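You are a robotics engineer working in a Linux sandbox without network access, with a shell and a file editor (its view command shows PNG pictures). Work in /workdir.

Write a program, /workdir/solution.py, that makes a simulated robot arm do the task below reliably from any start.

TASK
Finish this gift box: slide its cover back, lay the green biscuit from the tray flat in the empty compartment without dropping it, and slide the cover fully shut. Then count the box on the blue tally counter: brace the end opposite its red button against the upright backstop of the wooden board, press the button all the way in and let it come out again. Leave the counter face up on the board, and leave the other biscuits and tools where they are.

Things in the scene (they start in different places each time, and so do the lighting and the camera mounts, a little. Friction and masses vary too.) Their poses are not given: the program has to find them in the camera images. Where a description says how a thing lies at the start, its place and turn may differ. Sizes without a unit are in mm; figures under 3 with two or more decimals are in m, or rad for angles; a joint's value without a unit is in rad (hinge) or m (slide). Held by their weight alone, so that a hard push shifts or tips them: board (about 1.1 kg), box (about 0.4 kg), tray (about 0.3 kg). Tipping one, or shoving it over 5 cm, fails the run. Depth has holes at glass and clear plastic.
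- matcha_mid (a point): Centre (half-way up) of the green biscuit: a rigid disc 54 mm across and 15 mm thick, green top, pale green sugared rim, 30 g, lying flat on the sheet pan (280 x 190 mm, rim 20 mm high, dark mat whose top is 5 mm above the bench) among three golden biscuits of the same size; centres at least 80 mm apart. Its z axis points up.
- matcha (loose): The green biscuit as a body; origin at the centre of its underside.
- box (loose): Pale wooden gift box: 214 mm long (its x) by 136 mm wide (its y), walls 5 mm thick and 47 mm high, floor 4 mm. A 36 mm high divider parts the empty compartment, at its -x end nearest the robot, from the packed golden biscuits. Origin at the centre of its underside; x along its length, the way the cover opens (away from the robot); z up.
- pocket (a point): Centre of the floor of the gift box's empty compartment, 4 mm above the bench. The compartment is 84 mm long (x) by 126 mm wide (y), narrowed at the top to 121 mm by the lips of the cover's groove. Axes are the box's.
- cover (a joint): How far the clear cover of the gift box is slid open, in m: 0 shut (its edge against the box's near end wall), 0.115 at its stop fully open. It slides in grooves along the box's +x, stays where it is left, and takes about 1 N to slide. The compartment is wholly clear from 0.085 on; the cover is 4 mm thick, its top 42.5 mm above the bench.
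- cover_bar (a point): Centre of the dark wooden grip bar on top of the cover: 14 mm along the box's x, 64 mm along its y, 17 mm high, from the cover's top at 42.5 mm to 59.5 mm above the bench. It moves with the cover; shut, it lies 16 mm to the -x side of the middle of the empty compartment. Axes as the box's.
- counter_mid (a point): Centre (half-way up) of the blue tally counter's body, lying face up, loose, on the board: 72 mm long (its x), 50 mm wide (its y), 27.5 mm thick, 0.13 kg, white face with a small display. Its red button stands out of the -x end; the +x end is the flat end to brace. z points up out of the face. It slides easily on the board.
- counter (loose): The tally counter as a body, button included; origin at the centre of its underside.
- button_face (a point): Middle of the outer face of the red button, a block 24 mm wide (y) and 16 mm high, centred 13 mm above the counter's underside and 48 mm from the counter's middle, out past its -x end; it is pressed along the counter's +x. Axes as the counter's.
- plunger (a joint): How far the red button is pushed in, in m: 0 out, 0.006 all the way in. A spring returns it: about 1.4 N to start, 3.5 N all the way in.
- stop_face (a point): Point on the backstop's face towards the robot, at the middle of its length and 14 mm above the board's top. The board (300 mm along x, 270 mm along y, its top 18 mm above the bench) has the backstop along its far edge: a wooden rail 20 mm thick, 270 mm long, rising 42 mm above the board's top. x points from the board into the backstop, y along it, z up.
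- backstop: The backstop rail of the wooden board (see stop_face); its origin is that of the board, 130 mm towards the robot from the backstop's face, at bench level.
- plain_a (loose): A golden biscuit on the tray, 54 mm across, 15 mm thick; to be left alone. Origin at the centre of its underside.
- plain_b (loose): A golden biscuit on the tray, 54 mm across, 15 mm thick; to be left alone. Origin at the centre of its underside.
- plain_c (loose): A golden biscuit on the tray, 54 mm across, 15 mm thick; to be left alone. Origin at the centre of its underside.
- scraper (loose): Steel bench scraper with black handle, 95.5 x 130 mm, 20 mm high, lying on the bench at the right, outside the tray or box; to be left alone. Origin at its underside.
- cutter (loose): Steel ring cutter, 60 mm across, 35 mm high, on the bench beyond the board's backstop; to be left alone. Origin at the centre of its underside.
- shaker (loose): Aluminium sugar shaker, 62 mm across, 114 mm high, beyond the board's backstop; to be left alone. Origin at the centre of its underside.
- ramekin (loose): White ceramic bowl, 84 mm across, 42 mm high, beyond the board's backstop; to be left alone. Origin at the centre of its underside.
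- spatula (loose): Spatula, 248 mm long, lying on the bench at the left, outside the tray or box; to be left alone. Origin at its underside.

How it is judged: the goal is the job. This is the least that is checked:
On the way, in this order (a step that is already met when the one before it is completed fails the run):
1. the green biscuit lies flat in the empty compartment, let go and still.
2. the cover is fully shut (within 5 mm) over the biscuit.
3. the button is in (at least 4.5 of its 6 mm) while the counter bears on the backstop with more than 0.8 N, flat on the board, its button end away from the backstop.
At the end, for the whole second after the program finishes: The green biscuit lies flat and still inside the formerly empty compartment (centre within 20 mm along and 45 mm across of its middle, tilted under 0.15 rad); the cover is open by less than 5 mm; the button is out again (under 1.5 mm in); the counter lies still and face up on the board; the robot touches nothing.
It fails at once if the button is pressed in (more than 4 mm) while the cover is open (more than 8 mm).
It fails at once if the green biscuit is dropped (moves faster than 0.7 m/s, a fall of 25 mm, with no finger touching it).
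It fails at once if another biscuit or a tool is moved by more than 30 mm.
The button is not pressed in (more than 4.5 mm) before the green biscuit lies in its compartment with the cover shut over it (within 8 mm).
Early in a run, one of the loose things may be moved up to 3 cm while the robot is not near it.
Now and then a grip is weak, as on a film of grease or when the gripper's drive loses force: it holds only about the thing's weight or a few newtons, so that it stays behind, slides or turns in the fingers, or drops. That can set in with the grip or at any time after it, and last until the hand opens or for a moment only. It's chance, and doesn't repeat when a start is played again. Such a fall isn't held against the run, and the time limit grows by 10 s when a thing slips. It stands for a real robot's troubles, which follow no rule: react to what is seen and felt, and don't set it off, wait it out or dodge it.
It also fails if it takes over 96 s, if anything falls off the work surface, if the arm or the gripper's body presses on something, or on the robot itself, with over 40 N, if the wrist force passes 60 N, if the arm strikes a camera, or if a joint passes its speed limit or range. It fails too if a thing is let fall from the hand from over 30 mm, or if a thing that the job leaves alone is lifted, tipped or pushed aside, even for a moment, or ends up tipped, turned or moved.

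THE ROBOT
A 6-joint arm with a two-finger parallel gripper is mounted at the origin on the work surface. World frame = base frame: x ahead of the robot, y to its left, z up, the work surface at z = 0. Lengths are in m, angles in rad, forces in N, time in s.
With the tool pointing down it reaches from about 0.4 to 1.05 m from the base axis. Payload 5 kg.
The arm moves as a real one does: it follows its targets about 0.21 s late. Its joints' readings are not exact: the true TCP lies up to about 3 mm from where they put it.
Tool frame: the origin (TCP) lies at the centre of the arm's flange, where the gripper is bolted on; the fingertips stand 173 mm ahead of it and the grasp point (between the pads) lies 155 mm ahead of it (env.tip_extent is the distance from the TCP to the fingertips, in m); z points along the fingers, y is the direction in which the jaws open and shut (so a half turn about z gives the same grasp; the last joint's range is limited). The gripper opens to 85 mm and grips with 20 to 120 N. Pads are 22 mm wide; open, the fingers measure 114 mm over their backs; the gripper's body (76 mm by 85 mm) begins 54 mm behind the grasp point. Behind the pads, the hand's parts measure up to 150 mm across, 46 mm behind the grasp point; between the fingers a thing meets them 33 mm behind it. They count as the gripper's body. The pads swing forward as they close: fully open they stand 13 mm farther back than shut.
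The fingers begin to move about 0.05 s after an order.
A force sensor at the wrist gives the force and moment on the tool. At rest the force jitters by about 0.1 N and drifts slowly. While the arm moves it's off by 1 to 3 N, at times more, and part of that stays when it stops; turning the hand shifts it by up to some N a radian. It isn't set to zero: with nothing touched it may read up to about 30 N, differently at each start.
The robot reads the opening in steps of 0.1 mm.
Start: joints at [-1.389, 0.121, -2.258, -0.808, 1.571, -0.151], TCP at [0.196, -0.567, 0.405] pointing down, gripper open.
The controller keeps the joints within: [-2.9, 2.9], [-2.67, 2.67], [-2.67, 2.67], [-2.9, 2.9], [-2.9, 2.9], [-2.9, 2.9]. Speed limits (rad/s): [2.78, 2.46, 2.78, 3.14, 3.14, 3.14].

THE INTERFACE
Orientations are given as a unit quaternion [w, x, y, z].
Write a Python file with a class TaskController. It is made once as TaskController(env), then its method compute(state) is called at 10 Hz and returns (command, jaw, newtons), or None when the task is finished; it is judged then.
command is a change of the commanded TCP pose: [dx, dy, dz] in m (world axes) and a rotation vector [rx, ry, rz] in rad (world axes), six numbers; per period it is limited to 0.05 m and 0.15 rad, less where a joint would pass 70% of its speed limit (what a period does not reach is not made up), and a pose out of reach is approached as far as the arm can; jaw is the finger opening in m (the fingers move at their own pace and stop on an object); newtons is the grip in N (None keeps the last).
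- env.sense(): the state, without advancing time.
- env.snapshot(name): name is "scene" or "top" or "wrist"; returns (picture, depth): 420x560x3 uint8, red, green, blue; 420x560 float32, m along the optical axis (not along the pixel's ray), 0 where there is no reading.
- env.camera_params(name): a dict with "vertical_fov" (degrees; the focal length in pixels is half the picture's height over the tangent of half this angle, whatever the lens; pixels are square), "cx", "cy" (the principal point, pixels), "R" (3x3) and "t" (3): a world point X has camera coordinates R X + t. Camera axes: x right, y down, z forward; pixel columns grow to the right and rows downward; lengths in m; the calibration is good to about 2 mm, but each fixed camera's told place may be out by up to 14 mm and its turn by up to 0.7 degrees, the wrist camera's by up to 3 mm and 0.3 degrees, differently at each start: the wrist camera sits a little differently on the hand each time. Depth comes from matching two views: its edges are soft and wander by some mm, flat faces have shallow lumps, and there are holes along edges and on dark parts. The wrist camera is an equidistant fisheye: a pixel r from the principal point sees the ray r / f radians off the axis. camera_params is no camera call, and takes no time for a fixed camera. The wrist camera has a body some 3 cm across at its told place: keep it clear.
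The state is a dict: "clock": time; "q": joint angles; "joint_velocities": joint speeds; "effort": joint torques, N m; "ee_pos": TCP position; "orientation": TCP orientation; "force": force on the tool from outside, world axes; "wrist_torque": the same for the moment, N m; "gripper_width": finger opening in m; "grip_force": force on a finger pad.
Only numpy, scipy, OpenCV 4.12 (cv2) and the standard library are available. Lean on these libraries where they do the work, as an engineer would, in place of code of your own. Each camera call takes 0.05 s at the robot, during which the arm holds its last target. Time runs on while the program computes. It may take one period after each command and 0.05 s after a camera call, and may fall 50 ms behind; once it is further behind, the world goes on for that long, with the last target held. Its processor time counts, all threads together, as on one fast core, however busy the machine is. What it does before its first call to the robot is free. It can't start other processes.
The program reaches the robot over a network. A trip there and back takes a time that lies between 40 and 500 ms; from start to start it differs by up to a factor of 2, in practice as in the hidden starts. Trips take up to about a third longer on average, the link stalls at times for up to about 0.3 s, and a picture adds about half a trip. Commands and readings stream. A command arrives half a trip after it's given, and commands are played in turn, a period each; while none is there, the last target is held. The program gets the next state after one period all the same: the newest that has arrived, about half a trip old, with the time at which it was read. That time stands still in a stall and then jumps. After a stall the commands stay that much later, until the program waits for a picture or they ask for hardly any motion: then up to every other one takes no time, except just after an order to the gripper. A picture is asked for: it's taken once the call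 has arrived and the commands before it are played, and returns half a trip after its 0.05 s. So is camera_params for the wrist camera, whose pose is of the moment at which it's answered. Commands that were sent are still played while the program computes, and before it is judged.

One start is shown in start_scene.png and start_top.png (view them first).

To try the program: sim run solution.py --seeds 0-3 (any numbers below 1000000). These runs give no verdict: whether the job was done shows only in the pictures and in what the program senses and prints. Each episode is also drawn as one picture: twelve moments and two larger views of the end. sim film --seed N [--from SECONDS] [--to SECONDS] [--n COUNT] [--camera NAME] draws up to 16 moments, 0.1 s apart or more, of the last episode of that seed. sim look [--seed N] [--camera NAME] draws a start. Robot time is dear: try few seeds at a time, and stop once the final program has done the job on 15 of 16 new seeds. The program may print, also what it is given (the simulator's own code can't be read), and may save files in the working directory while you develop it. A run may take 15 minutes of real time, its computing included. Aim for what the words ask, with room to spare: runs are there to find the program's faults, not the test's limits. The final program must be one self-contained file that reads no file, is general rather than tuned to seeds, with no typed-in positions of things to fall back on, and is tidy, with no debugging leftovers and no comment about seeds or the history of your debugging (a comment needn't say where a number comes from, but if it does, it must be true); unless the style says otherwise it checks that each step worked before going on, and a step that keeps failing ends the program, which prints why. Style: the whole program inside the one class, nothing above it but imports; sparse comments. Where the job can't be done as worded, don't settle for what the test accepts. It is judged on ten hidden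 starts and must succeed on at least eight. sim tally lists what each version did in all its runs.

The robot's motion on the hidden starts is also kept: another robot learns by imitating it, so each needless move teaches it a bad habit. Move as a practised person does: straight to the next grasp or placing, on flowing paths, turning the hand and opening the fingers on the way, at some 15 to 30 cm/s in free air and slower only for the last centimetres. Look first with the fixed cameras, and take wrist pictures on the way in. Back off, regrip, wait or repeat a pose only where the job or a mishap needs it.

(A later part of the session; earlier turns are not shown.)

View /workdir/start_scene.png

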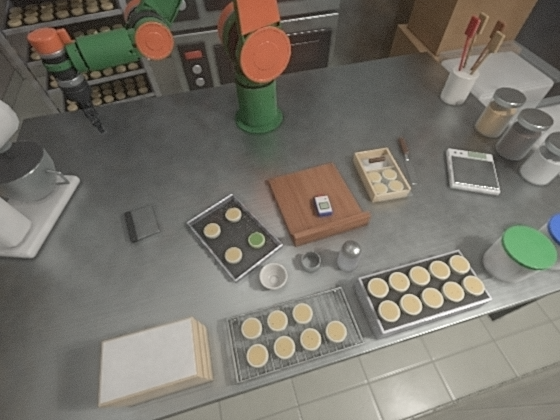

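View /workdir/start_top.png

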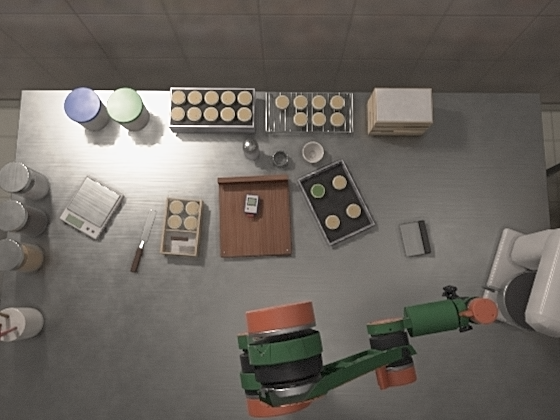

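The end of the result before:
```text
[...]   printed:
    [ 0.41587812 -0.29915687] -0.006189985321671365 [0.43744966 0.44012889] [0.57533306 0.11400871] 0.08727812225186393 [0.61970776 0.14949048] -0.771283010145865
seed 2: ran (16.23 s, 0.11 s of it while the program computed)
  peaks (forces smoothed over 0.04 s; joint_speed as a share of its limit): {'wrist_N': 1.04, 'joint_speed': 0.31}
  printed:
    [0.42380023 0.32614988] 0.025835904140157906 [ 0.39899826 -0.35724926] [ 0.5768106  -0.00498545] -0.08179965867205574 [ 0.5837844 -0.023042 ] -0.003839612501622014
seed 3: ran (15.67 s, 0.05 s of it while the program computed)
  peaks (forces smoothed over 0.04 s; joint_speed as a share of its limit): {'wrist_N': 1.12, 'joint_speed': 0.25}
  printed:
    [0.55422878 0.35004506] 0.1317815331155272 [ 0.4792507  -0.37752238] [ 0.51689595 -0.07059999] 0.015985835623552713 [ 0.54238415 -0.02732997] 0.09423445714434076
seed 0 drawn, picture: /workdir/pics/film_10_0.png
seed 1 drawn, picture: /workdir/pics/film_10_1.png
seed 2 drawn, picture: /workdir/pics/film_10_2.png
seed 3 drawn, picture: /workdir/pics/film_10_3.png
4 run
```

```bash
cd /workdir; cat > v5.py <<'E'
import pickle,glob,cv2,numpy as np
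np.set_printoptions(precision=2,suppress=True,linewidth=200)
fs=sorted(glob.glob('data/e_*'))
for k,f in enumerate(fs):
    log,vs=pickle.load(open(f,'rb'))
    vs=[v for v in vs if v.tag in('box','box2','bis','cnt','stop')]
    def dz(v):
        z=cv2.applyColorMap(np.clip((v.depth-.1)/.22*255,0,255).astype('u1'),cv2.COLORMAP_TURBO);z[v.depth==0]=0;return z
    cv2.imwrite('w%d.png'%k,np.vstack([np.hstack([v.rgb[...,::-1] for v in vs[:3]]),np.hstack([dz(v) for v in vs[:2]+vs[4:]]),np.hstack([vs[3].rgb[...,::-1],dz(vs[3]),vs[4].rgb[...,::-1]])]))
for st,c,m,j in log[:110]:
    print('%.3f'%st['clock'],c*1000,(m-c)*1000,st['force'],j,st['gripper_width'])
E
python3 v5.py
```

View /workdir/w0.png

View /workdir/w2.png

```text
0.000 [  196.44  -563.53   230.41 -1234.38] [-0.48 -3.36  0.33 -3.62] [ 2.9   5.42 -9.08] 0.085 0.085455
0.575 [  197.88  -553.52   229.43 -1223.61] [ -1.93 -13.34   1.51 -14.39] [ 2.81  5.36 -9.17] 0.085 0.085455
0.675 [  200.29  -536.83   227.79 -1205.63] [ -4.33 -30.03   3.18 -32.38] [ 2.7   5.39 -9.08] 0.085 0.08505
0.775 [  203.65  -513.45   225.5  -1180.45] [ -7.68 -52.7    5.73 -57.15] [ 2.4   5.02 -8.91] 0.085 0.08505
0.875 [  207.74  -485.01   222.71 -1149.81] [-11.08 -76.25   7.82 -81.69] [ 2.59  4.61 -9.14] 0.085 0.08505
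0.975 [  211.88  -456.24   219.89 -1118.83] [ -13.51  -93.49    8.73 -100.34] [ 2.08  4.56 -9.35] 0.085 0.08505
1.075 [  216.02  -427.47   217.06 -1087.85] [ -14.99 -104.42    9.65 -112.45] [ 2.49  5.4  -9.03] 0.085 0.08505
1.175 [  220.16  -398.71   214.24 -1056.87] [ -15.65 -109.95   10.53 -118.64] [ 2.79  4.53 -9.03] 0.085 0.08505
1.275 [  224.3   -369.94   211.42 -1025.89] [ -15.83 -111.65   11.03 -121.03] [ 2.21  5.22 -9.02] 0.085 0.08505
1.375 [ 228.44 -341.18  208.6  -994.9 ] [ -15.86 -111.95   11.4  -121.84] [ 2.51  6.29 -9.99] 0.085 0.08505
1.475 [ 232.58 -312.41  205.77 -963.92] [ -15.81 -112.12   11.87 -122.18] [ 2.57  5.61 -8.87] 0.085 0.08505
1.575 [ 236.72 -283.64  202.95 -932.94] [ -15.37 -112.81   12.04 -122.54] [ 1.89  6.09 -9.26] 0.085 0.08505
1.675 [ 240.86 -254.88  200.13 -901.96] [ -12.31 -117.47   13.89 -121.23] [ 1.88  5.75 -9.88] 0.085 0.08505
1.775 [ 245.01 -226.11  197.31 -870.98] [  -5.67 -127.77   21.26 -121.53] [ 2.07  6.2  -9.68] 0.085 0.08505
1.875 [ 249.15 -197.34  194.48 -840.  ] [   2.4  -139.33   30.93 -121.13] [ 2.74  5.17 -9.06] 0.085 0.08505
1.975 [ 253.29 -168.58  191.66 -809.01] [  10.22 -149.23   39.79 -120.96] [ 2.5   4.76 -9.1 ] 0.085 0.08505
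2.075 [ 257.43 -139.81  188.84 -778.03] [  17.52 -157.47   48.3  -120.92] [ 2.34  5.19 -9.24] 0.085 0.08505
2.175 [ 261.57 -111.05  186.02 -747.05] [  24.2  -164.21   56.46 -120.92] [ 1.64  5.36 -9.07] 0.085 0.08505
2.275 [ 265.71  -82.28  183.19 -716.07] [  30.2  -169.63   64.09 -120.95] [ 2.8   5.72 -8.67] 0.085 0.08505
2.375 [ 269.85  -53.51  180.37 -685.09] [  35.5  -173.92   71.11 -120.96] [ 1.57  5.09 -9.01] 0.085 0.08505
2.475 [ 273.99  -24.75  177.55 -654.1 ] [  40.18 -177.16   77.47 -120.97] [ 1.84  5.57 -9.16] 0.085 0.08505
2.575 [ 278.13    4.02  174.73 -623.12] [  44.19 -179.59   83.12 -120.94] [ 1.84  5.09 -8.68] 0.085 0.08505
2.675 [ 282.27   32.78  171.9  -592.14] [  47.6  -181.36   88.05 -120.88] [ 2.46  5.59 -9.31] 0.085 0.08505
2.775 [ 286.41   61.55  169.08 -561.16] [  50.44 -182.61   92.24 -120.75] [  2.76   5.81 -10.04] 0.085 0.08505
2.875 [ 290.55   90.32  166.26 -530.18] [  52.76 -183.46   95.7  -120.55] [ 2.49  4.91 -9.06] 0.085 0.08505
2.975 [ 294.69  119.08  163.44 -499.2 ] [  54.58 -184.01   98.4  -120.31] [ 2.54  5.16 -8.72] 0.085 0.08505
3.075 [ 298.83  147.85  160.61 -468.21] [  55.7  -184.26  100.36 -120.03] [ 2.11  6.12 -8.47] 0.085 0.08505
3.175 [ 302.97  176.61  157.79 -437.23] [  56.45 -184.44  101.8  -119.67] [ 1.78  5.12 -9.37] 0.085 0.08505
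3.275 [ 307.11  205.38  154.97 -406.25] [  56.59 -184.53  101.76 -119.39] [ 2.33  5.19 -8.34] 0.085 0.08505
3.375 [ 311.25  234.15  152.15 -375.27] [  55.99 -184.57  100.07 -119.22] [ 1.65  4.81 -9.22] 0.085 0.08505
3.475 [ 315.39  262.91  149.32 -344.29] [  55.33 -184.7    98.61 -119.08] [ 1.82  5.41 -9.68] 0.085 0.08505
3.575 [ 319.53  291.68  146.5  -313.31] [  55.24 -184.9    98.7  -118.88] [ 2.06  4.87 -9.21] 0.085 0.08505
3.675 [ 323.67  320.45  143.68 -282.32] [  55.26 -185.09   98.95 -118.75] [ 1.11  4.86 -9.03] 0.085 0.08505
3.775 [ 327.81  349.21  140.86 -251.34] [  55.16 -185.28   98.86 -118.7 ] [ 2.01  4.64 -8.59] 0.085 0.08505
3.875 [ 331.95  377.98  138.03 -220.36] [  55.05 -185.46   98.7  -118.71] [ 2.43  5.59 -8.76] 0.085 0.08505
3.975 [ 336.04  406.43  135.24 -189.72] [  55.03 -185.3    98.61 -118.4 ] [ 1.55  4.97 -9.15] 0.085 0.08505
4.075 [ 339.41  429.8   132.95 -164.54] [  55.78 -180.05   98.08 -112.65] [ 2.22  4.59 -8.36] 0.085 0.08505
4.175 [ 341.81  446.5   131.31 -146.56] [  57.5  -168.1    96.92  -99.73] [ 1.76  4.19 -8.86] 0.085 0.08505
4.275 [ 343.25  456.5   130.33 -135.79] [  60.18 -149.63   95.08  -79.8 ] [ 1.97  5.14 -8.41] 0.085 0.08505
4.375 [ 343.73  459.85  130.   -132.18] [  63.57 -126.31   92.39  -54.72] [ 1.1   6.32 -8.9 ] 0.085 0.08505
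4.475 [ 343.73  459.85  130.   -132.18] [  66.7  -104.05   89.42  -31.  ] [ 2.04  6.29 -9.65] 0.085 0.08505
4.575 [ 343.73  459.85  130.   -132.18] [ 68.84 -87.88  87.25 -13.91] [ 1.72  5.87 -9.59] 0.085 0.08505
4.675 [ 343.73  459.85  130.   -132.18] [ 70.37 -78.33  86.62  -4.75] [ 1.59  5.34 -9.34] 0.085 0.08505
4.775 [ 343.73  459.85  130.   -132.18] [ 71.46 -74.39  87.61  -1.56] [ 1.51  4.94 -9.1 ] 0.085 0.08505
4.875 [ 343.73  459.85  130.   -132.18] [ 71.98 -73.33  88.95  -1.15] [ 1.59  4.84 -9.19] 0.085 0.08505
4.975 [ 343.73  459.85  130.   -132.18] [ 72.28 -72.86  89.59  -1.05] [ 1.52  4.92 -9.29] 0.085 0.08505
5.075 [ 346.43  459.5   128.76 -132.18] [ 69.83 -71.99  90.59  -0.75] [ 1.59  4.81 -9.23] 0.0 0.08505
5.450 [ 354.5   458.42  125.06 -132.18] [ 61.87 -69.95  92.81   0.17] [ 1.56  4.95 -8.94] 0.0 0.08505
5.550 [ 367.97  456.63  118.89 -132.18] [ 48.47 -68.08  99.1    0.23] [ 1.59  4.91 -8.83] 0.0 0.07722
5.650 [ 386.81  454.13  110.25 -132.18] [ 30.47 -65.33 107.68   0.23] [ 0.91  5.09 -8.76] 0.0 0.06345
5.750 [ 409.69  451.09   99.75 -132.18] [ 11.95 -62.67 116.96   2.11] [ 1.11  4.93 -8.43] 0.0 0.0486
5.850 [ 428.54  448.58   91.11 -132.18] [  2.56 -61.38 121.73   1.91] [ 1.24  5.09 -8.81] 0.0 0.033075
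5.950 [ 442.    446.79   84.94 -132.18] [  3.19 -61.52 121.     1.18] [ 1.88  5.13 -8.4 ] 0.0 0.01701
6.050 [ 450.08  445.72   81.24 -132.18] [ 13.51 -62.87 115.73   0.63] [ 1.41  5.2  -8.68] 0.0 0.001755
6.150 [ 452.77  445.36   80.   -132.18] [ 30.91 -65.18 106.56  -0.68] [ 1.67  5.38 -8.53] 0.0 0.0
6.250 [ 452.77  445.36   80.   -132.18] [ 48.46 -67.69  96.64  -1.97] [ 1.51  4.85 -9.07] 0.0 0.0
6.350 [ 452.77  445.36   80.   -132.18] [ 61.2  -69.65  89.45  -2.59] [ 2.03  4.88 -9.02] 0.0 0.0
6.450 [ 452.77  445.36   80.   -132.18] [ 68.28 -70.78  86.46  -2.11] [ 1.99  5.19 -9.49] 0.0 0.0
6.550 [ 452.77  445.36   80.   -132.18] [ 70.81 -71.1   87.36  -0.74] [ 1.43  4.83 -8.99] 0.0 0.0
6.650 [ 452.77  445.36   80.   -132.18] [ 71.37 -71.02  88.85   0.59] [ 1.72  5.11 -9.04] 0.0 0.0
6.750 [ 452.77  445.36   80.   -132.18] [ 71.68 -70.93  89.5    1.15] [ 1.59  5.3  -8.97] 0.0 0.0
6.850 [ 453.2   441.87   80.04 -131.64] [ 71.63 -67.47  89.78   0.6 ] [ 1.62  5.24 -9.01] 0.07 0.0
7.225 [ 454.48  431.49   80.16 -130.03] [ 70.88 -57.39  87.73  -1.82] [ 1.52  5.33 -9.01] 0.07 0.0
7.325 [ 456.61  414.17   80.37 -127.35] [ 68.85 -40.16  87.54  -4.39] [ 1.57  5.39 -8.97] 0.07 0.00837
7.425 [ 459.59  389.91   80.65 -123.59] [ 66.66 -17.09  87.42  -7.21] [ 1.39  5.74 -9.01] 0.07 0.023355
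7.525 [ 463.21  360.47   80.99 -119.03] [64.15  7.21 86.99 -9.94] [ 1.87  6.24 -8.87] 0.07 0.038205
7.625 [ 466.87  330.73   81.34 -114.43] [ 61.51  25.15  86.13 -12.4 ] [ 1.3   6.1  -9.67] 0.07 0.05319
7.725 [ 470.53  301.     81.69 -109.82] [ 59.74  36.2   85.98 -14.51] [ 0.97  6.3  -9.67] 0.07 0.067635
7.825 [ 474.18  271.27   82.04 -105.22] [ 59.17  41.61  86.55 -15.95] [ 1.75  6.17 -9.35] 0.07 0.06993
7.925 [ 477.84  241.54   82.39 -100.62] [ 59.09  43.46  87.06 -17.26] [ 1.36  6.29 -8.25] 0.07 0.06993
8.025 [481.5  211.81  82.74 -96.01] [ 59.04  43.93  87.34 -18.22] [ 1.52  5.41 -9.8 ] 0.07 0.06993
8.125 [485.15 182.07  83.08 -91.41] [ 58.99  44.08  87.47 -18.73] [ 0.98  5.35 -8.57] 0.07 0.06993
8.225 [488.81 152.34  83.43 -86.8 ] [ 58.94  44.17  87.53 -18.95] [ 1.18  5.57 -8.36] 0.07 0.06993
8.325 [492.47 122.61  83.78 -82.2 ] [ 58.92  44.25  87.68 -19.06] [ 1.69  3.8  -8.38] 0.07 0.06993
8.425 [496.13  92.88  84.13 -77.6 ] [ 58.9   44.31  87.88 -19.13] [ 1.55  4.79 -8.45] 0.07 0.06993
8.525 [499.78  63.14  84.48 -72.99] [ 58.8   44.37  87.88 -19.23] [ 1.4   5.94 -9.53] 0.07 0.06993
8.625 [503.44  33.41  84.83 -68.39] [ 58.72  44.43  87.89 -19.32] [ 1.53  3.98 -9.64] 0.07 0.06993
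8.725 [507.1    3.68  85.17 -63.79] [ 58.17  44.52  87.45 -19.42] [ 2.4   5.2  -8.37] 0.07 0.06993
8.825 [510.75 -26.05  85.52 -59.18] [ 57.27  44.7   87.14 -19.5 ] [  1.55   5.4  -10.35] 0.07 0.06993
8.925 [514.41 -55.79  85.87 -54.58] [ 57.19  44.83  87.52 -19.56] [ 0.99  4.95 -8.47] 0.07 0.06993
9.025 [518.07 -85.52  86.22 -49.97] [ 57.29  44.9   87.72 -19.64] [ 1.56  4.77 -8.26] 0.07 0.06993
9.125 [ 521.72 -115.25   86.57  -45.37] [ 57.24  45.    87.62 -19.71] [ 1.8   4.98 -8.4 ] 0.07 0.06993
9.225 [ 525.38 -144.98   86.92  -40.77] [ 57.15  45.09  87.53 -19.77] [ 1.11  4.94 -9.69] 0.07 0.06993
9.325 [ 529.04 -174.72   87.26  -36.16] [ 57.09  45.18  87.53 -19.81] [ 2.12  5.18 -9.12] 0.07 0.06993
9.425 [ 532.69 -204.45   87.61  -31.56] [ 57.04  45.24  87.56 -19.85] [ 1.62  5.4  -7.97] 0.07 0.06993
9.525 [ 536.35 -234.18   87.96  -26.96] [ 57.    45.3   87.57 -19.88] [ 1.56  5.36 -9.27] 0.07 0.06993
9.625 [ 540.01 -263.91   88.31  -22.35] [ 56.95  45.35  87.58 -19.9 ] [ 2.8   5.14 -8.54] 0.07 0.06993
9.725 [ 543.66 -293.64   88.66  -17.75] [ 56.91  45.39  87.58 -19.9 ] [ 1.38  5.03 -9.63] 0.07 0.06993
9.825 [ 547.32 -323.38   89.01  -13.14] [ 56.87  45.42  87.6  -19.91] [ 2.04  5.24 -9.14] 0.07 0.06993
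9.925 [ 550.94 -352.82   89.35   -8.59] [ 56.86  45.14  87.62 -19.87] [ 1.36  5.48 -9.59] 0.07 0.06993
10.025 [ 553.92 -377.08   89.63   -4.83] [ 57.5   39.68  87.71 -19.01] [  1.4    6.37 -10.18] 0.07 0.06993
10.125 [ 556.06 -394.41   89.84   -2.15] [ 58.99  27.28  87.89 -17.09] [ 1.91  5.62 -9.65] 0.07 0.06993
10.225 [ 557.33 -404.78   89.96   -0.54] [ 61.31   8.1   88.13 -14.24] [ 0.49  5.55 -8.76] 0.07 0.06993
10.325 [ 557.76 -408.27   90.      0.  ] [ 64.24 -16.17  88.27 -11.15] [ 2.09  4.46 -9.01] 0.07 0.06993
10.425 [ 557.76 -408.27   90.      0.  ] [ 66.9  -39.34  88.04  -8.32] [ 1.86  4.5  -8.82] 0.07 0.06993
10.525 [ 557.76 -408.27   90.      0.  ] [ 68.72 -56.11  87.65  -6.1 ] [ 1.51  3.95 -8.68] 0.07 0.06993
10.625 [ 557.76 -408.27   90.      0.  ] [ 70.09 -65.66  87.46  -4.21] [ 1.89  4.06 -8.86] 0.07 0.06993
10.725 [ 557.76 -408.27   90.      0.  ] [ 71.24 -69.01  87.74  -1.81] [ 1.66  4.59 -8.82] 0.07 0.06993
10.825 [ 557.76 -408.27   90.      0.  ] [ 71.84 -69.62  88.4   -0.05] [ 1.45  4.78 -8.8 ] 0.07 0.06993
10.925 [ 557.76 -408.27   90.      0.  ] [ 72.19 -69.96  89.     0.59] [ 1.47  5.   -9.05] 0.07 0.06993
11.025 [ 558.08 -404.93   90.08    0.1 ] [ 72.25 -73.65  89.     0.73] [ 1.56  5.   -8.95] 0.07 0.06993
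11.400 [ 559.03 -394.98   90.31    0.38] [ 71.44 -84.33  87.51   0.14] [ 1.24  4.91 -9.09] 0.07 0.06993
11.500 [ 560.61 -378.38   90.7     0.86] [  69.84 -101.01   87.18   -0.43] [ 1.27  5.07 -9.32] 0.07 0.06993
11.600 [ 562.83 -355.13   91.25    1.53] [  67.72 -123.93   86.62   -1.02] [ 1.15  4.47 -9.03] 0.07 0.06993
11.700 [ 565.56 -326.48   91.92    2.35] [  65.5  -148.05   85.62   -3.62] [ 1.42  3.72 -8.82] 0.07 0.06993
11.800 [ 568.33 -297.32   92.6     3.19] [  63.62 -165.65   84.5    -4.18] [ 1.4   4.1  -8.98] 0.07 0.06993
11.900 [ 571.11 -268.17   93.29    4.02] [  62.57 -176.4    84.39   -4.  ] [ 1.97  3.8  -9.22] 0.07 0.06993
12.000 [ 573.89 -239.02   93.97    4.86] [  62.31 -181.62   85.2    -3.39] [ 1.83  3.78 -9.58] 0.07 0.06993
12.100 [ 576.67 -209.86   94.66    5.7 ] [  62.29 -183.44   85.91   -2.68] [ 1.57  4.67 -9.43] 0.07 0.06993
12.200 [ 579.45 -180.71   95.34    6.54] [  62.26 -183.9    86.26   -2.11] [ 1.65  4.23 -8.11] 0.07 0.06993
```

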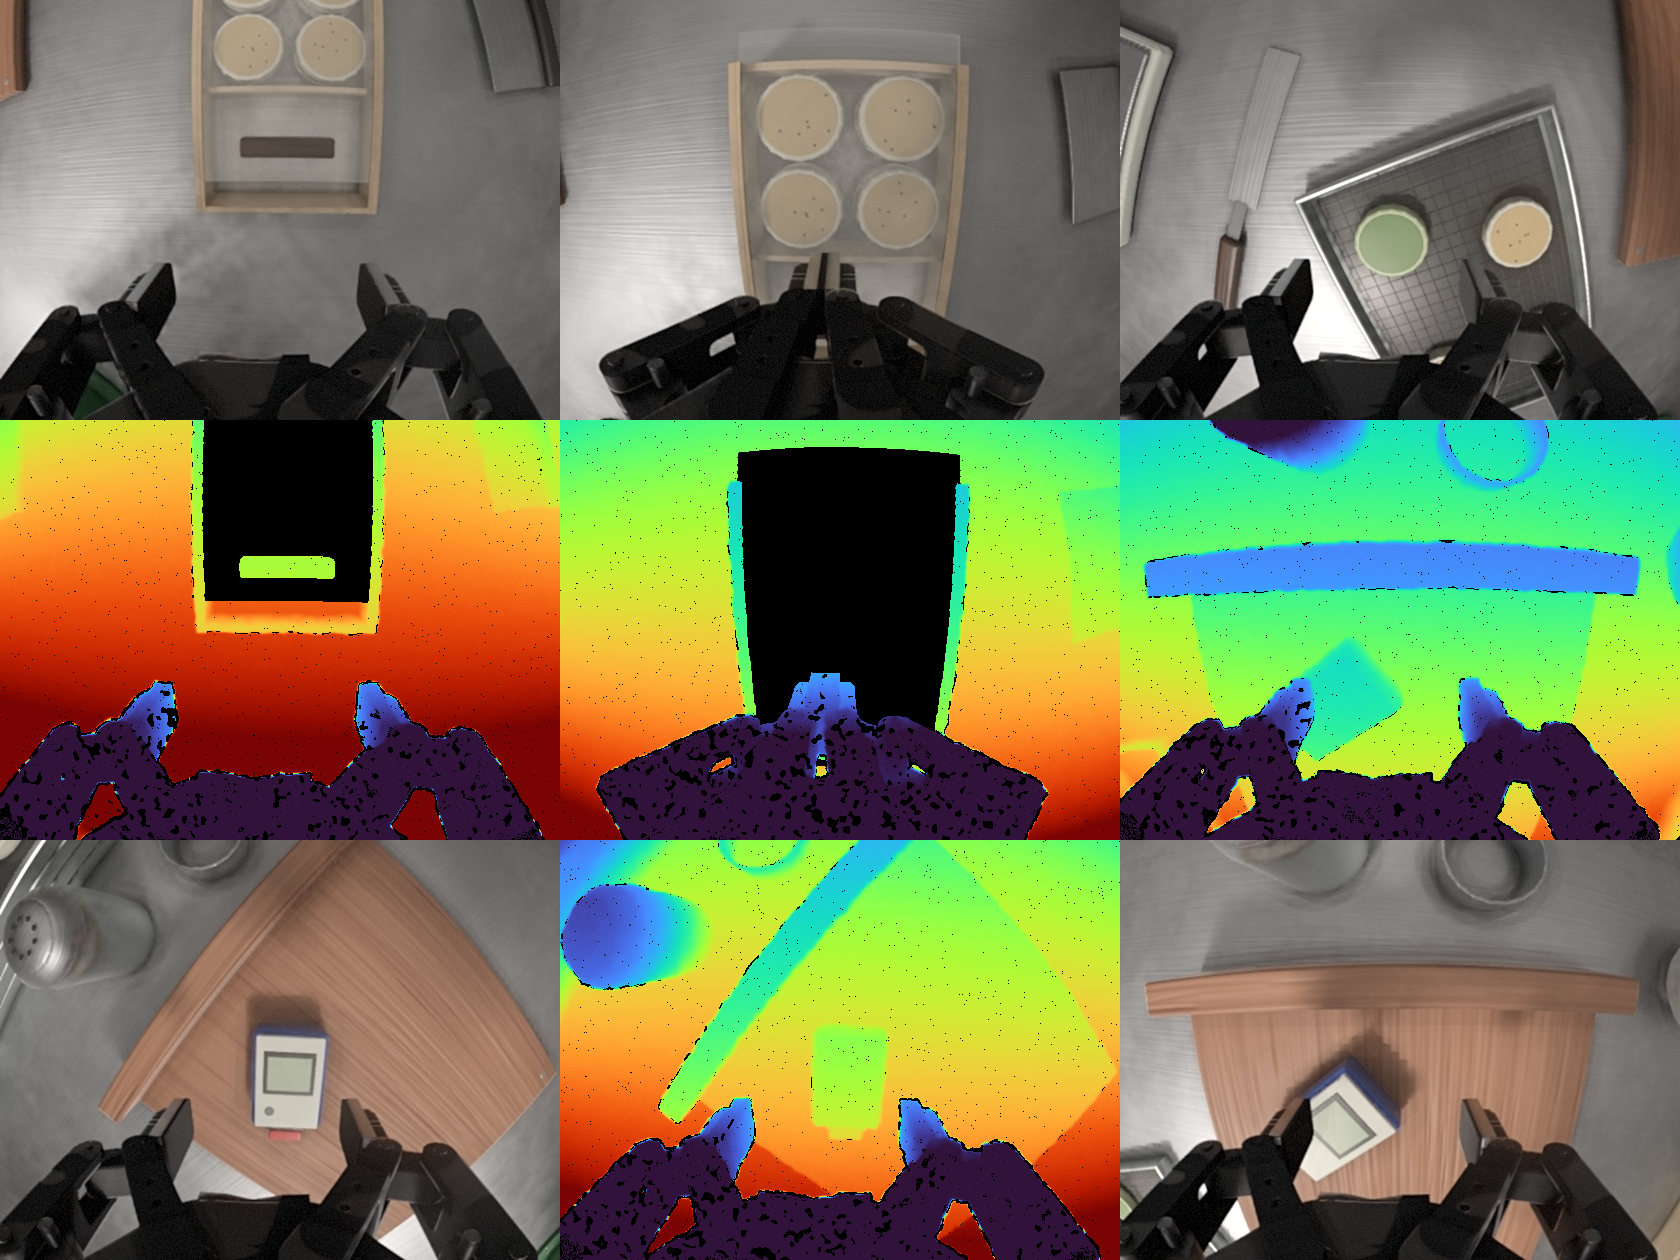

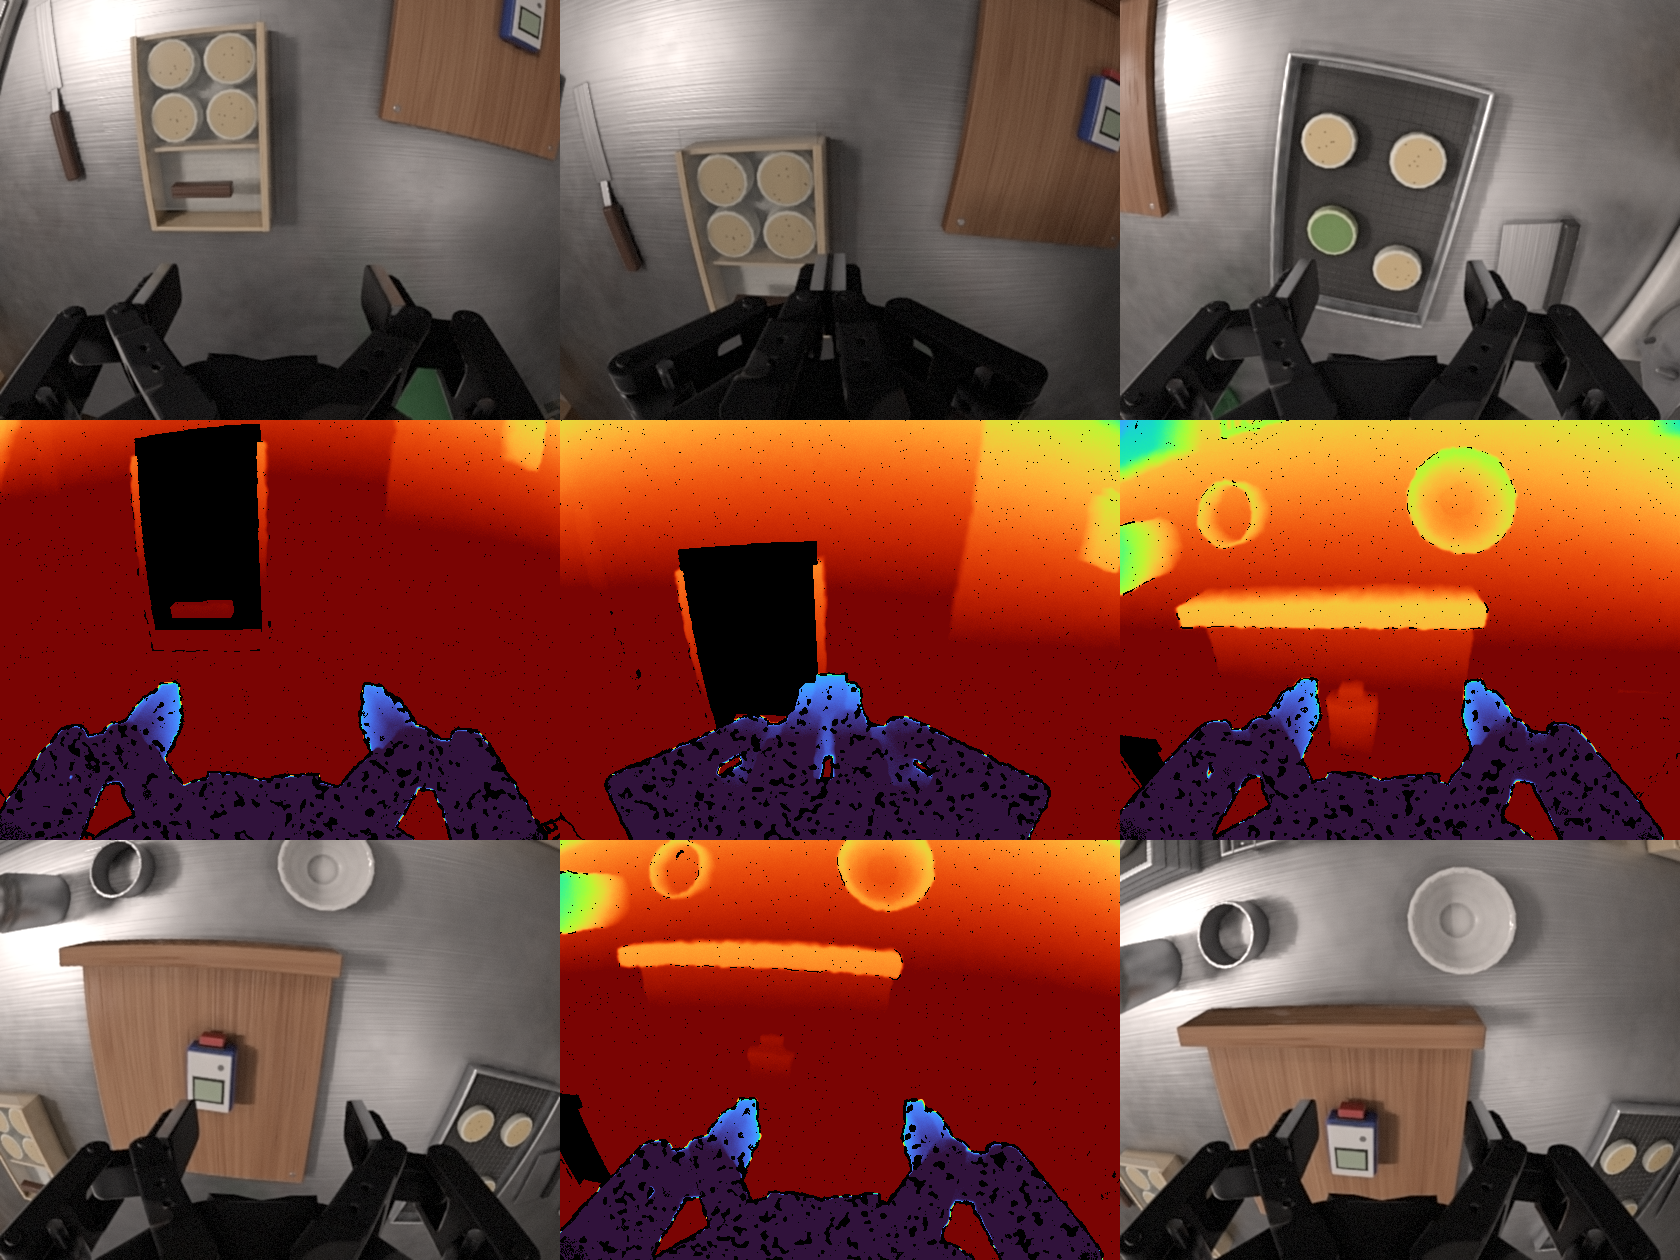

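```bash
cd /workdir; cat > v6.py <<'E'
import pickle,glob,cv2,numpy as np
from scipy.spatial.transform import Rotation as Ro
np.set_printoptions(precision=2,suppress=True,linewidth=200)
fs=sorted(glob.glob('data/e_*'))
t=np.zeros((900,1600,3),'u1')
for kk,f in enumerate(fs):
  log,vs=pickle.load(open(f,'rb'))
  print([ (np.round(l[0]['q'][2],2),np.round(np.hypot(*l[2][:2]),3),np.round(l[2][2],3)) for l in log if l[0]['q'][2]<-2.66][::4])
  for v in vs:
    if not v.fisheye: continue
    dep=v.depth;st=v.st;R=Ro.from_quat(st['orientation'],scalar_first=True).as_matrix()
    y,u=np.mgrid[:420,:560];a=(u-v.c[0])/v.f;b=(y-v.c[1])/v.f;r=np.hypot(a,b);k=np.tan(np.minimum(r,1.5))/r
    W=(np.stack([a*k*dep,b*k*dep,dep],-1)-v.t)@v.R
    P=(W-st['ee_pos'])@R*1000
    m=(dep>.1)&(abs(W[...,2])<.008)&(r<.7)
    o=-v.t@v.R
    Q=P[(dep>0)&(P[...,2]<175)&(P[...,2]>90)]
    w=st['gripper_width']*500
    ret=57.2-np.sqrt(57.5**2-(w-5.5)**2)
    L=Q[(abs(Q[:,2]-(135.9-ret))<5)&(abs(Q[:,0]+2)<6)&(abs(abs(Q[:,1])-w-4)<2)]
    print(v.tag,'cam',(o[2]*1000).round(),'bench',(np.median(W[m][:,2])*1000).round(2),'mount',R.T@(o-st['ee_pos'])*1000,'ledge',len(L),np.median(L[:,2])-135.9+ret if len(L) else 0)
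    if kk==0 and v.tag in('start','bis'):
      Q=Q[Q[:,0]>3]
      for x,y,z in Q: cv2.circle(t,(int(800+y*8),int((z-90)*5)+450*(v.tag=='bis')),0,(255,255,255))
for y in range(-90,91,10): t[:,800+y*8,2]=150
for z in range(0,900,50): t[z,:,2]=150
cv2.imwrite('a.png',t)
E
python3 v6.py
```

View /workdir/a.png

```text
[(np.float64(-2.67), np.float64(0.458), np.float64(0.152)), (np.float64(-2.67), np.float64(0.457), np.float64(0.136)), (np.float64(-2.67), np.float64(0.457), np.float64(0.135)), (np.float64(-2.66), np.float64(0.46), np.float64(0.133)), (np.float64(-2.67), np.float64(0.457), np.float64(0.088))]
start cam 373.0 bench 2.21 mount [69.72  6.   31.09] ledge 96 0.4041342283406806
box cam 275.0 bench 1.03 mount [69.79  5.89 31.31] ledge 74 0.6555884602294384
box2 cam 226.0 bench 0.39 mount [69.73  5.86 31.67] ledge 107 -0.5625283875207501
bis cam 234.0 bench 2.13 mount [69.65  5.85 31.27] ledge 164 0.6065130120641911
cnt cam 244.0 bench 1.97 mount [69.85  6.12 31.32] ledge 164 0.3712880860416803
stop cam 204.0 bench 2.18 mount [69.73  5.99 31.15] ledge 102 0.15327626567059127
[(np.float64(-2.67), np.float64(0.436), np.float64(0.21)), (np.float64(-2.67), np.float64(0.419), np.float64(0.223)), (np.float64(-2.67), np.float64(0.411), np.float64(0.227)), (np.float64(-2.67), np.float64(0.415), np.float64(0.219))]
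start cam 373.0 bench 3.23 mount [69.72  6.   31.1 ] ledge 0 0
box cam 315.0 bench 2.52 mount [69.73  5.89 31.35] ledge 0 0
box2 cam 266.0 bench 2.1 mount [69.73  6.05 31.75] ledge 14 -4.36572296703428
bis cam 275.0 bench 3.47 mount [69.66  6.12 31.39] ledge 1 -1.392409092299225
cnt cam 285.0 bench 3.14 mount [69.78  5.89 31.13] ledge 0 0
stop cam 246.0 bench 2.0 mount [69.7   6.04 31.61] ledge 1 -0.0428120146230313
[(np.float64(-2.67), np.float64(0.43), np.float64(0.215)), (np.float64(-2.67), np.float64(0.401), np.float64(0.238)), (np.float64(-2.67), np.float64(0.372), np.float64(0.253)), (np.float64(-2.67), np.float64(0.356), np.float64(0.258)), (np.float64(-2.67), np.float64(0.366), np.float64(0.252))]
start cam 373.0 bench 0.7 mount [69.72  6.   31.08] ledge 20 0.8804164627905635
box cam 358.0 bench -0.3 mount [69.75  5.82 31.45] ledge 17 1.1888760402797232
box2 cam 308.0 bench -0.88 mount [69.8   6.08 31.9 ] ledge 19 -3.432509676449193
bis cam 318.0 bench 1.07 mount [69.68  6.13 31.34] ledge 23 0.3002154162922679
cnt cam 328.0 bench 1.06 mount [69.78  5.84 31.33] ledge 14 0.7622307381596656
stop cam 289.0 bench -0.02 mount [69.78  5.95 32.  ] ledge 11 1.4018000816727394
[(np.float64(-2.66), np.float64(0.437), np.float64(0.214)), (np.float64(-2.67), np.float64(0.405), np.float64(0.237)), (np.float64(-2.67), np.float64(0.373), np.float64(0.255)), (np.float64(-2.67), np.float64(0.356), np.float64(0.262)), (np.float64(-2.67), np.float64(0.364), np.float64(0.257))]
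start cam 373.0 bench 5.34 mount [69.72  6.   31.08] ledge 12 -1.081794338867283
box cam 352.0 bench 4.57 mount [69.7   5.85 31.36] ledge 8 -1.115933731509287
box2 cam 303.0 bench 3.8 mount [69.83  6.09 31.76] ledge 49 -2.2678359062681963
bis cam 312.0 bench 4.97 mount [69.68  6.18 31.43] ledge 16 -1.7056615892949978
cnt cam 322.0 bench 5.51 mount [69.76  5.79 31.14] ledge 5 -1.4151218649152568
stop cam 283.0 bench 4.0 mount [69.74  6.12 31.79] ledge 22 -1.1088780750422629
```

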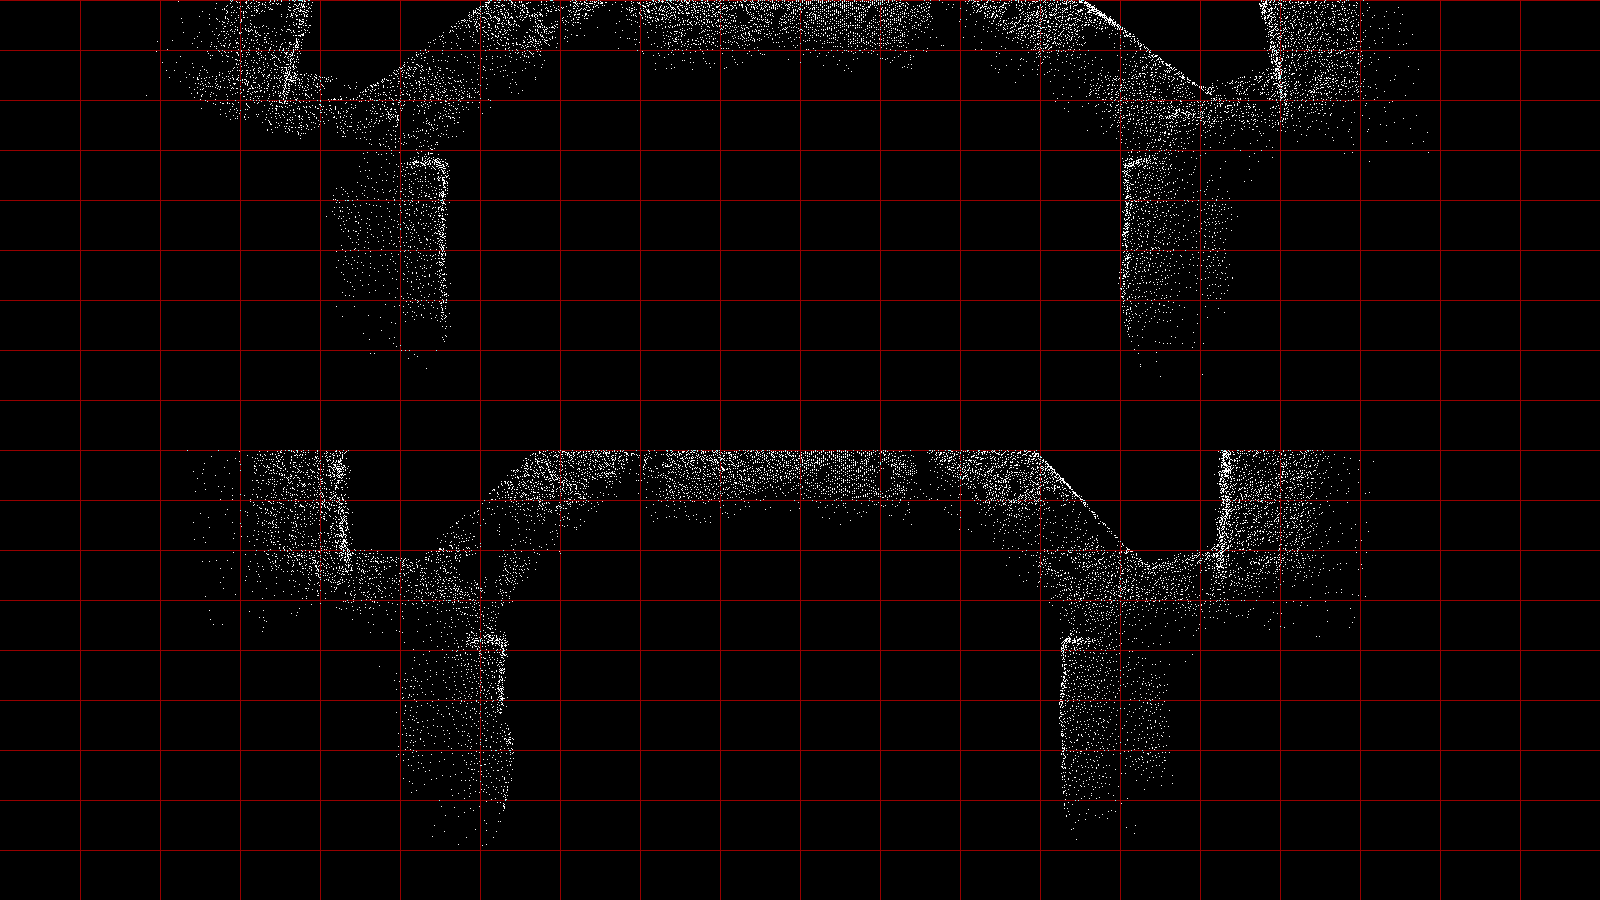

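```bash
cd /workdir; cat > v7.py <<'E'
import pickle,glob,cv2,numpy as np
from scipy.spatial.transform import Rotation as Ro
np.set_printoptions(precision=4,suppress=True,linewidth=200)
S=[l[0] for f in sorted(glob.glob('data/e_*')) for l in pickle.load(open(f,'rb'))[0]]
q=np.array([s['q'] for s in S]);p=np.array([s['ee_pos'] for s in S])
R=Ro.from_quat([s['orientation'] for s in S],scalar_first=True).as_matrix()
print('max tilt',np.arccos(-R[:,2,2]).max(), q.min(0),q.max(0))
r=p[:,0]*np.cos(q[:,0])+p[:,1]*np.sin(q[:,0]);l=-p[:,0]*np.sin(q[:,0])+p[:,1]*np.cos(q[:,0])
print('lat',l.mean(),l.std())
a=q[:,1];b=q[:,1]-q[:,2];c=b+q[:,3]
print(c.mean(),c.std())
A=np.c_[np.sin(a),np.cos(a),np.sin(b),np.cos(b),np.ones(len(a))]
cr=np.linalg.lstsq(A,r,rcond=None)[0];cz=np.linalg.lstsq(A,p[:,2],rcond=None)[0]
print(cr,(A@cr-r).std(),cz,(A@cz-p[:,2]).std())
for a in np.arange(-.6,.9,.1):
    b=a+2.67;A=np.array([np.sin(a),np.cos(a),np.sin(b),np.cos(b),1]);print(round(a,2),np.hypot(A@cr,l.mean()),A@cz-.1734)
log=pickle.load(open(sorted(glob.glob('data/e_*'))[0],'rb'))[0]
for s,c,m,j in log[:60:2]: print(s['q'],c,m,np.hypot(*m[:2]))
E
python3 v7.py
```

```text
max tilt 0.13210518998686688 [-1.3891 -0.8229 -2.672  -1.4581  1.4869 -0.9694] [ 0.584   0.6473 -1.7179 -0.1806  1.644   0.8232]
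lat 0.09018974075261062 0.002178200470871652
1.6359028796916752 0.041517366445597725
[ 0.4098 -0.018   0.4159 -0.0271  0.2484] 0.002345892804537664 [-0.0199  0.3572  0.007   0.3235  0.2589] 0.00820371860162523
-0.6 0.39077680810106813 0.24285435308237968
-0.5 0.4049815742742759 0.23187535500186018
-0.4 0.41778365831007463 0.21943418163432427
-0.3 0.42904620790763576 0.2056551410715553
-0.2 0.43864941045172867 0.19067590893211117
-0.1 0.4464914985800981 0.1746461527520533
-0.0 0.4524896162811451 0.15772603655640005
0.1 0.4565805318066287 0.14008462055313148
0.2 0.45872118622728825 0.12189817193947544
0.3 0.45888906913508876 0.10334840369833898
0.4 0.45708241573089325 0.08462065898224935
0.5 0.45332022229540075 0.06590205922584039
0.6 0.4476420798082897 0.04737963449033167
0.7 0.440107828248115 0.029238454720980828
0.8 0.43079703686669485 0.011659780589366564
[-1.3891  0.1213 -2.2587 -0.808   1.5708 -0.1511] [ 0.1969 -0.5646  0.2299 -1.2277] [ 0.196  -0.5669  0.2307 -1.238 ] 0.5997961179234363
[-1.3891  0.1209 -2.2587 -0.808   1.5708 -0.1511] [ 0.2042 -0.5468  0.2232 -1.1458] [ 0.196  -0.5669  0.2309 -1.238 ] 0.5997769365012298
[-1.3854  0.1176 -2.2672 -0.8154  1.5708 -0.1691] [ 0.2185 -0.5118  0.2101 -0.9852] [ 0.1975 -0.5634  0.2302 -1.2163] 0.5970050115238699
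[-1.3652  0.1012 -2.3135 -0.844   1.5708 -0.2374] [ 0.2347 -0.4722  0.1952 -0.8037] [ 0.2056 -0.5437  0.2223 -1.1278] 0.5812446322050283
[-1.3272  0.0755 -2.3897 -0.8949  1.5708 -0.3535] [ 0.2509 -0.4327  0.1804 -0.6221] [ 0.2197 -0.5097  0.2099 -0.9738] 0.5550274694773016
[-1.2787  0.0535 -2.4724 -0.9557  1.5708 -0.4824] [ 0.2671 -0.3931  0.1655 -0.4405] [ 0.2358 -0.4705  0.1953 -0.7963] 0.5262922605622856
[-1.2261  0.0427 -2.5465 -1.0193  1.5708 -0.6032] [ 0.2833 -0.3536  0.1507 -0.259 ] [ 0.2513 -0.4327  0.1813 -0.6229] 0.5004179880786974
[-1.1617  0.0437 -2.6198 -1.0953  1.5708 -0.7278] [ 0.2977 -0.3186  0.1375 -0.0984] [ 0.2682 -0.3916  0.1665 -0.4339] 0.47465178363743404
[-1.09    0.0657 -2.6664 -1.1586  1.5708 -0.8359] [ 0.305  -0.3007  0.1308 -0.0165] [ 0.2878 -0.3565  0.1525 -0.2541] 0.45817883022036954
[-1.0211  0.1048 -2.672  -1.1943  1.5693 -0.9166] [ 0.3059 -0.2985  0.13   -0.0062] [ 0.3108 -0.3347  0.1418 -0.1044] 0.45675052262730836
[-0.9846  0.1291 -2.672  -1.2125  1.5675 -0.9574] [ 0.3059 -0.2985  0.13   -0.0062] [ 0.3229 -0.3234  0.1356 -0.0272] 0.456958520834338
[-0.9781  0.1331 -2.672  -1.2171  1.5668 -0.9675] [ 0.3059 -0.2985  0.13   -0.0062] [ 0.325  -0.3214  0.135  -0.0105] 0.45707333300808667
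[-0.9771  0.1335 -2.672  -1.2178  1.5667 -0.9691] [ 0.3086 -0.2985  0.1288 -0.0062] [ 0.3254 -0.3211  0.135  -0.0079] 0.45710205224764366
[-0.9755  0.1354 -2.672  -1.2182  1.5666 -0.9694] [ 0.3303 -0.2986  0.1189 -0.0062] [ 0.3258 -0.3205  0.1342 -0.0061] 0.45704359691650615
[-0.9658  0.1512 -2.6648 -1.2286  1.5666 -0.9589] [ 0.3724 -0.2989  0.0998 -0.0062] [ 0.3308 -0.32    0.1326 -0.0068] 0.4602344124684082
[-0.9256  0.2272 -2.6212 -1.262   1.5666 -0.9187] [ 0.405  -0.2991  0.0849 -0.0062] [ 0.3544 -0.3211  0.1228 -0.0069] 0.4782089015605964
[-0.8637  0.3453 -2.545  -1.2977  1.5666 -0.8588] [ 0.4159 -0.2992  0.08   -0.0062] [ 0.3931 -0.3214  0.1028 -0.0048] 0.5077126033199867
[-0.8189  0.4303 -2.481  -1.3141  1.5676 -0.816 ] [ 0.4159 -0.2992  0.08   -0.0062] [ 0.4235 -0.3209  0.0861 -0.0027] 0.5313077509189784
[-0.8049  0.4507 -2.4596 -1.3181  1.569  -0.8001] [ 0.4159 -0.2992  0.08   -0.0062] [ 0.4338 -0.321   0.0839 -0.0047] 0.5396076069855223
[-0.8041  0.4491 -2.4573 -1.3188  1.5694 -0.7971] [ 0.4159 -0.2992  0.08   -0.0062] [ 0.4349 -0.3215  0.0857 -0.007 ] 0.5408463464322367
[-0.8028  0.4531 -2.4553 -1.3189  1.5697 -0.7965] [ 0.4163 -0.2852  0.0802 -0.0061] [ 0.4358 -0.3213  0.0843 -0.0062] 0.5414247757233127
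[-0.8007  0.4531 -2.4555 -1.3205  1.5698 -0.7939] [ 0.4175 -0.2434  0.0808 -0.0057] [ 0.4364 -0.3204  0.0847 -0.0068] 0.5414417423652682
[-0.7772  0.4455 -2.4801 -1.3365  1.5702 -0.7692] [ 0.4192 -0.1839  0.0816 -0.0052] [ 0.4369 -0.3032  0.0843 -0.0079] 0.531838164446965
[-0.7131  0.4232 -2.5384 -1.3721  1.5715 -0.7063] [ 0.421  -0.124   0.0824 -0.0047] [ 0.4381 -0.2595  0.0851 -0.0067] 0.5091738449956258
[-0.6183  0.401  -2.6025 -1.414   1.5732 -0.6136] [ 0.4227 -0.0642  0.0832 -0.0042] [ 0.4399 -0.202   0.0861 -0.0047] 0.48405843572827656
[-0.5083  0.3854 -2.6533 -1.4491  1.5752 -0.5046] [ 0.4245 -0.0043  0.084  -0.0037] [ 0.4416 -0.1424  0.0868 -0.0037] 0.4640081976205277
[-0.3848  0.378  -2.672  -1.4581  1.5768 -0.3817] [ 0.4262  0.0555  0.0848 -0.0032] [ 0.4488 -0.0839  0.0869 -0.003 ] 0.4565329108441114
[-0.2548  0.3752 -2.672  -1.4577  1.579  -0.2528] [ 0.428   0.1154  0.0856 -0.0027] [ 0.4561 -0.025   0.088  -0.002 ] 0.45677318550810264
[-0.1234  0.3739 -2.6697 -1.4501  1.5817 -0.122 ] [ 0.4297  0.1752  0.0864 -0.0022] [ 0.4562  0.0351  0.0873 -0.0014] 0.45751371205158275
[ 0.0075  0.3755 -2.6453 -1.4307  1.5842  0.0081] [ 0.4315  0.2351  0.0872 -0.0017] [ 0.4579  0.0945  0.089  -0.0006] 0.46755784110761267
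```

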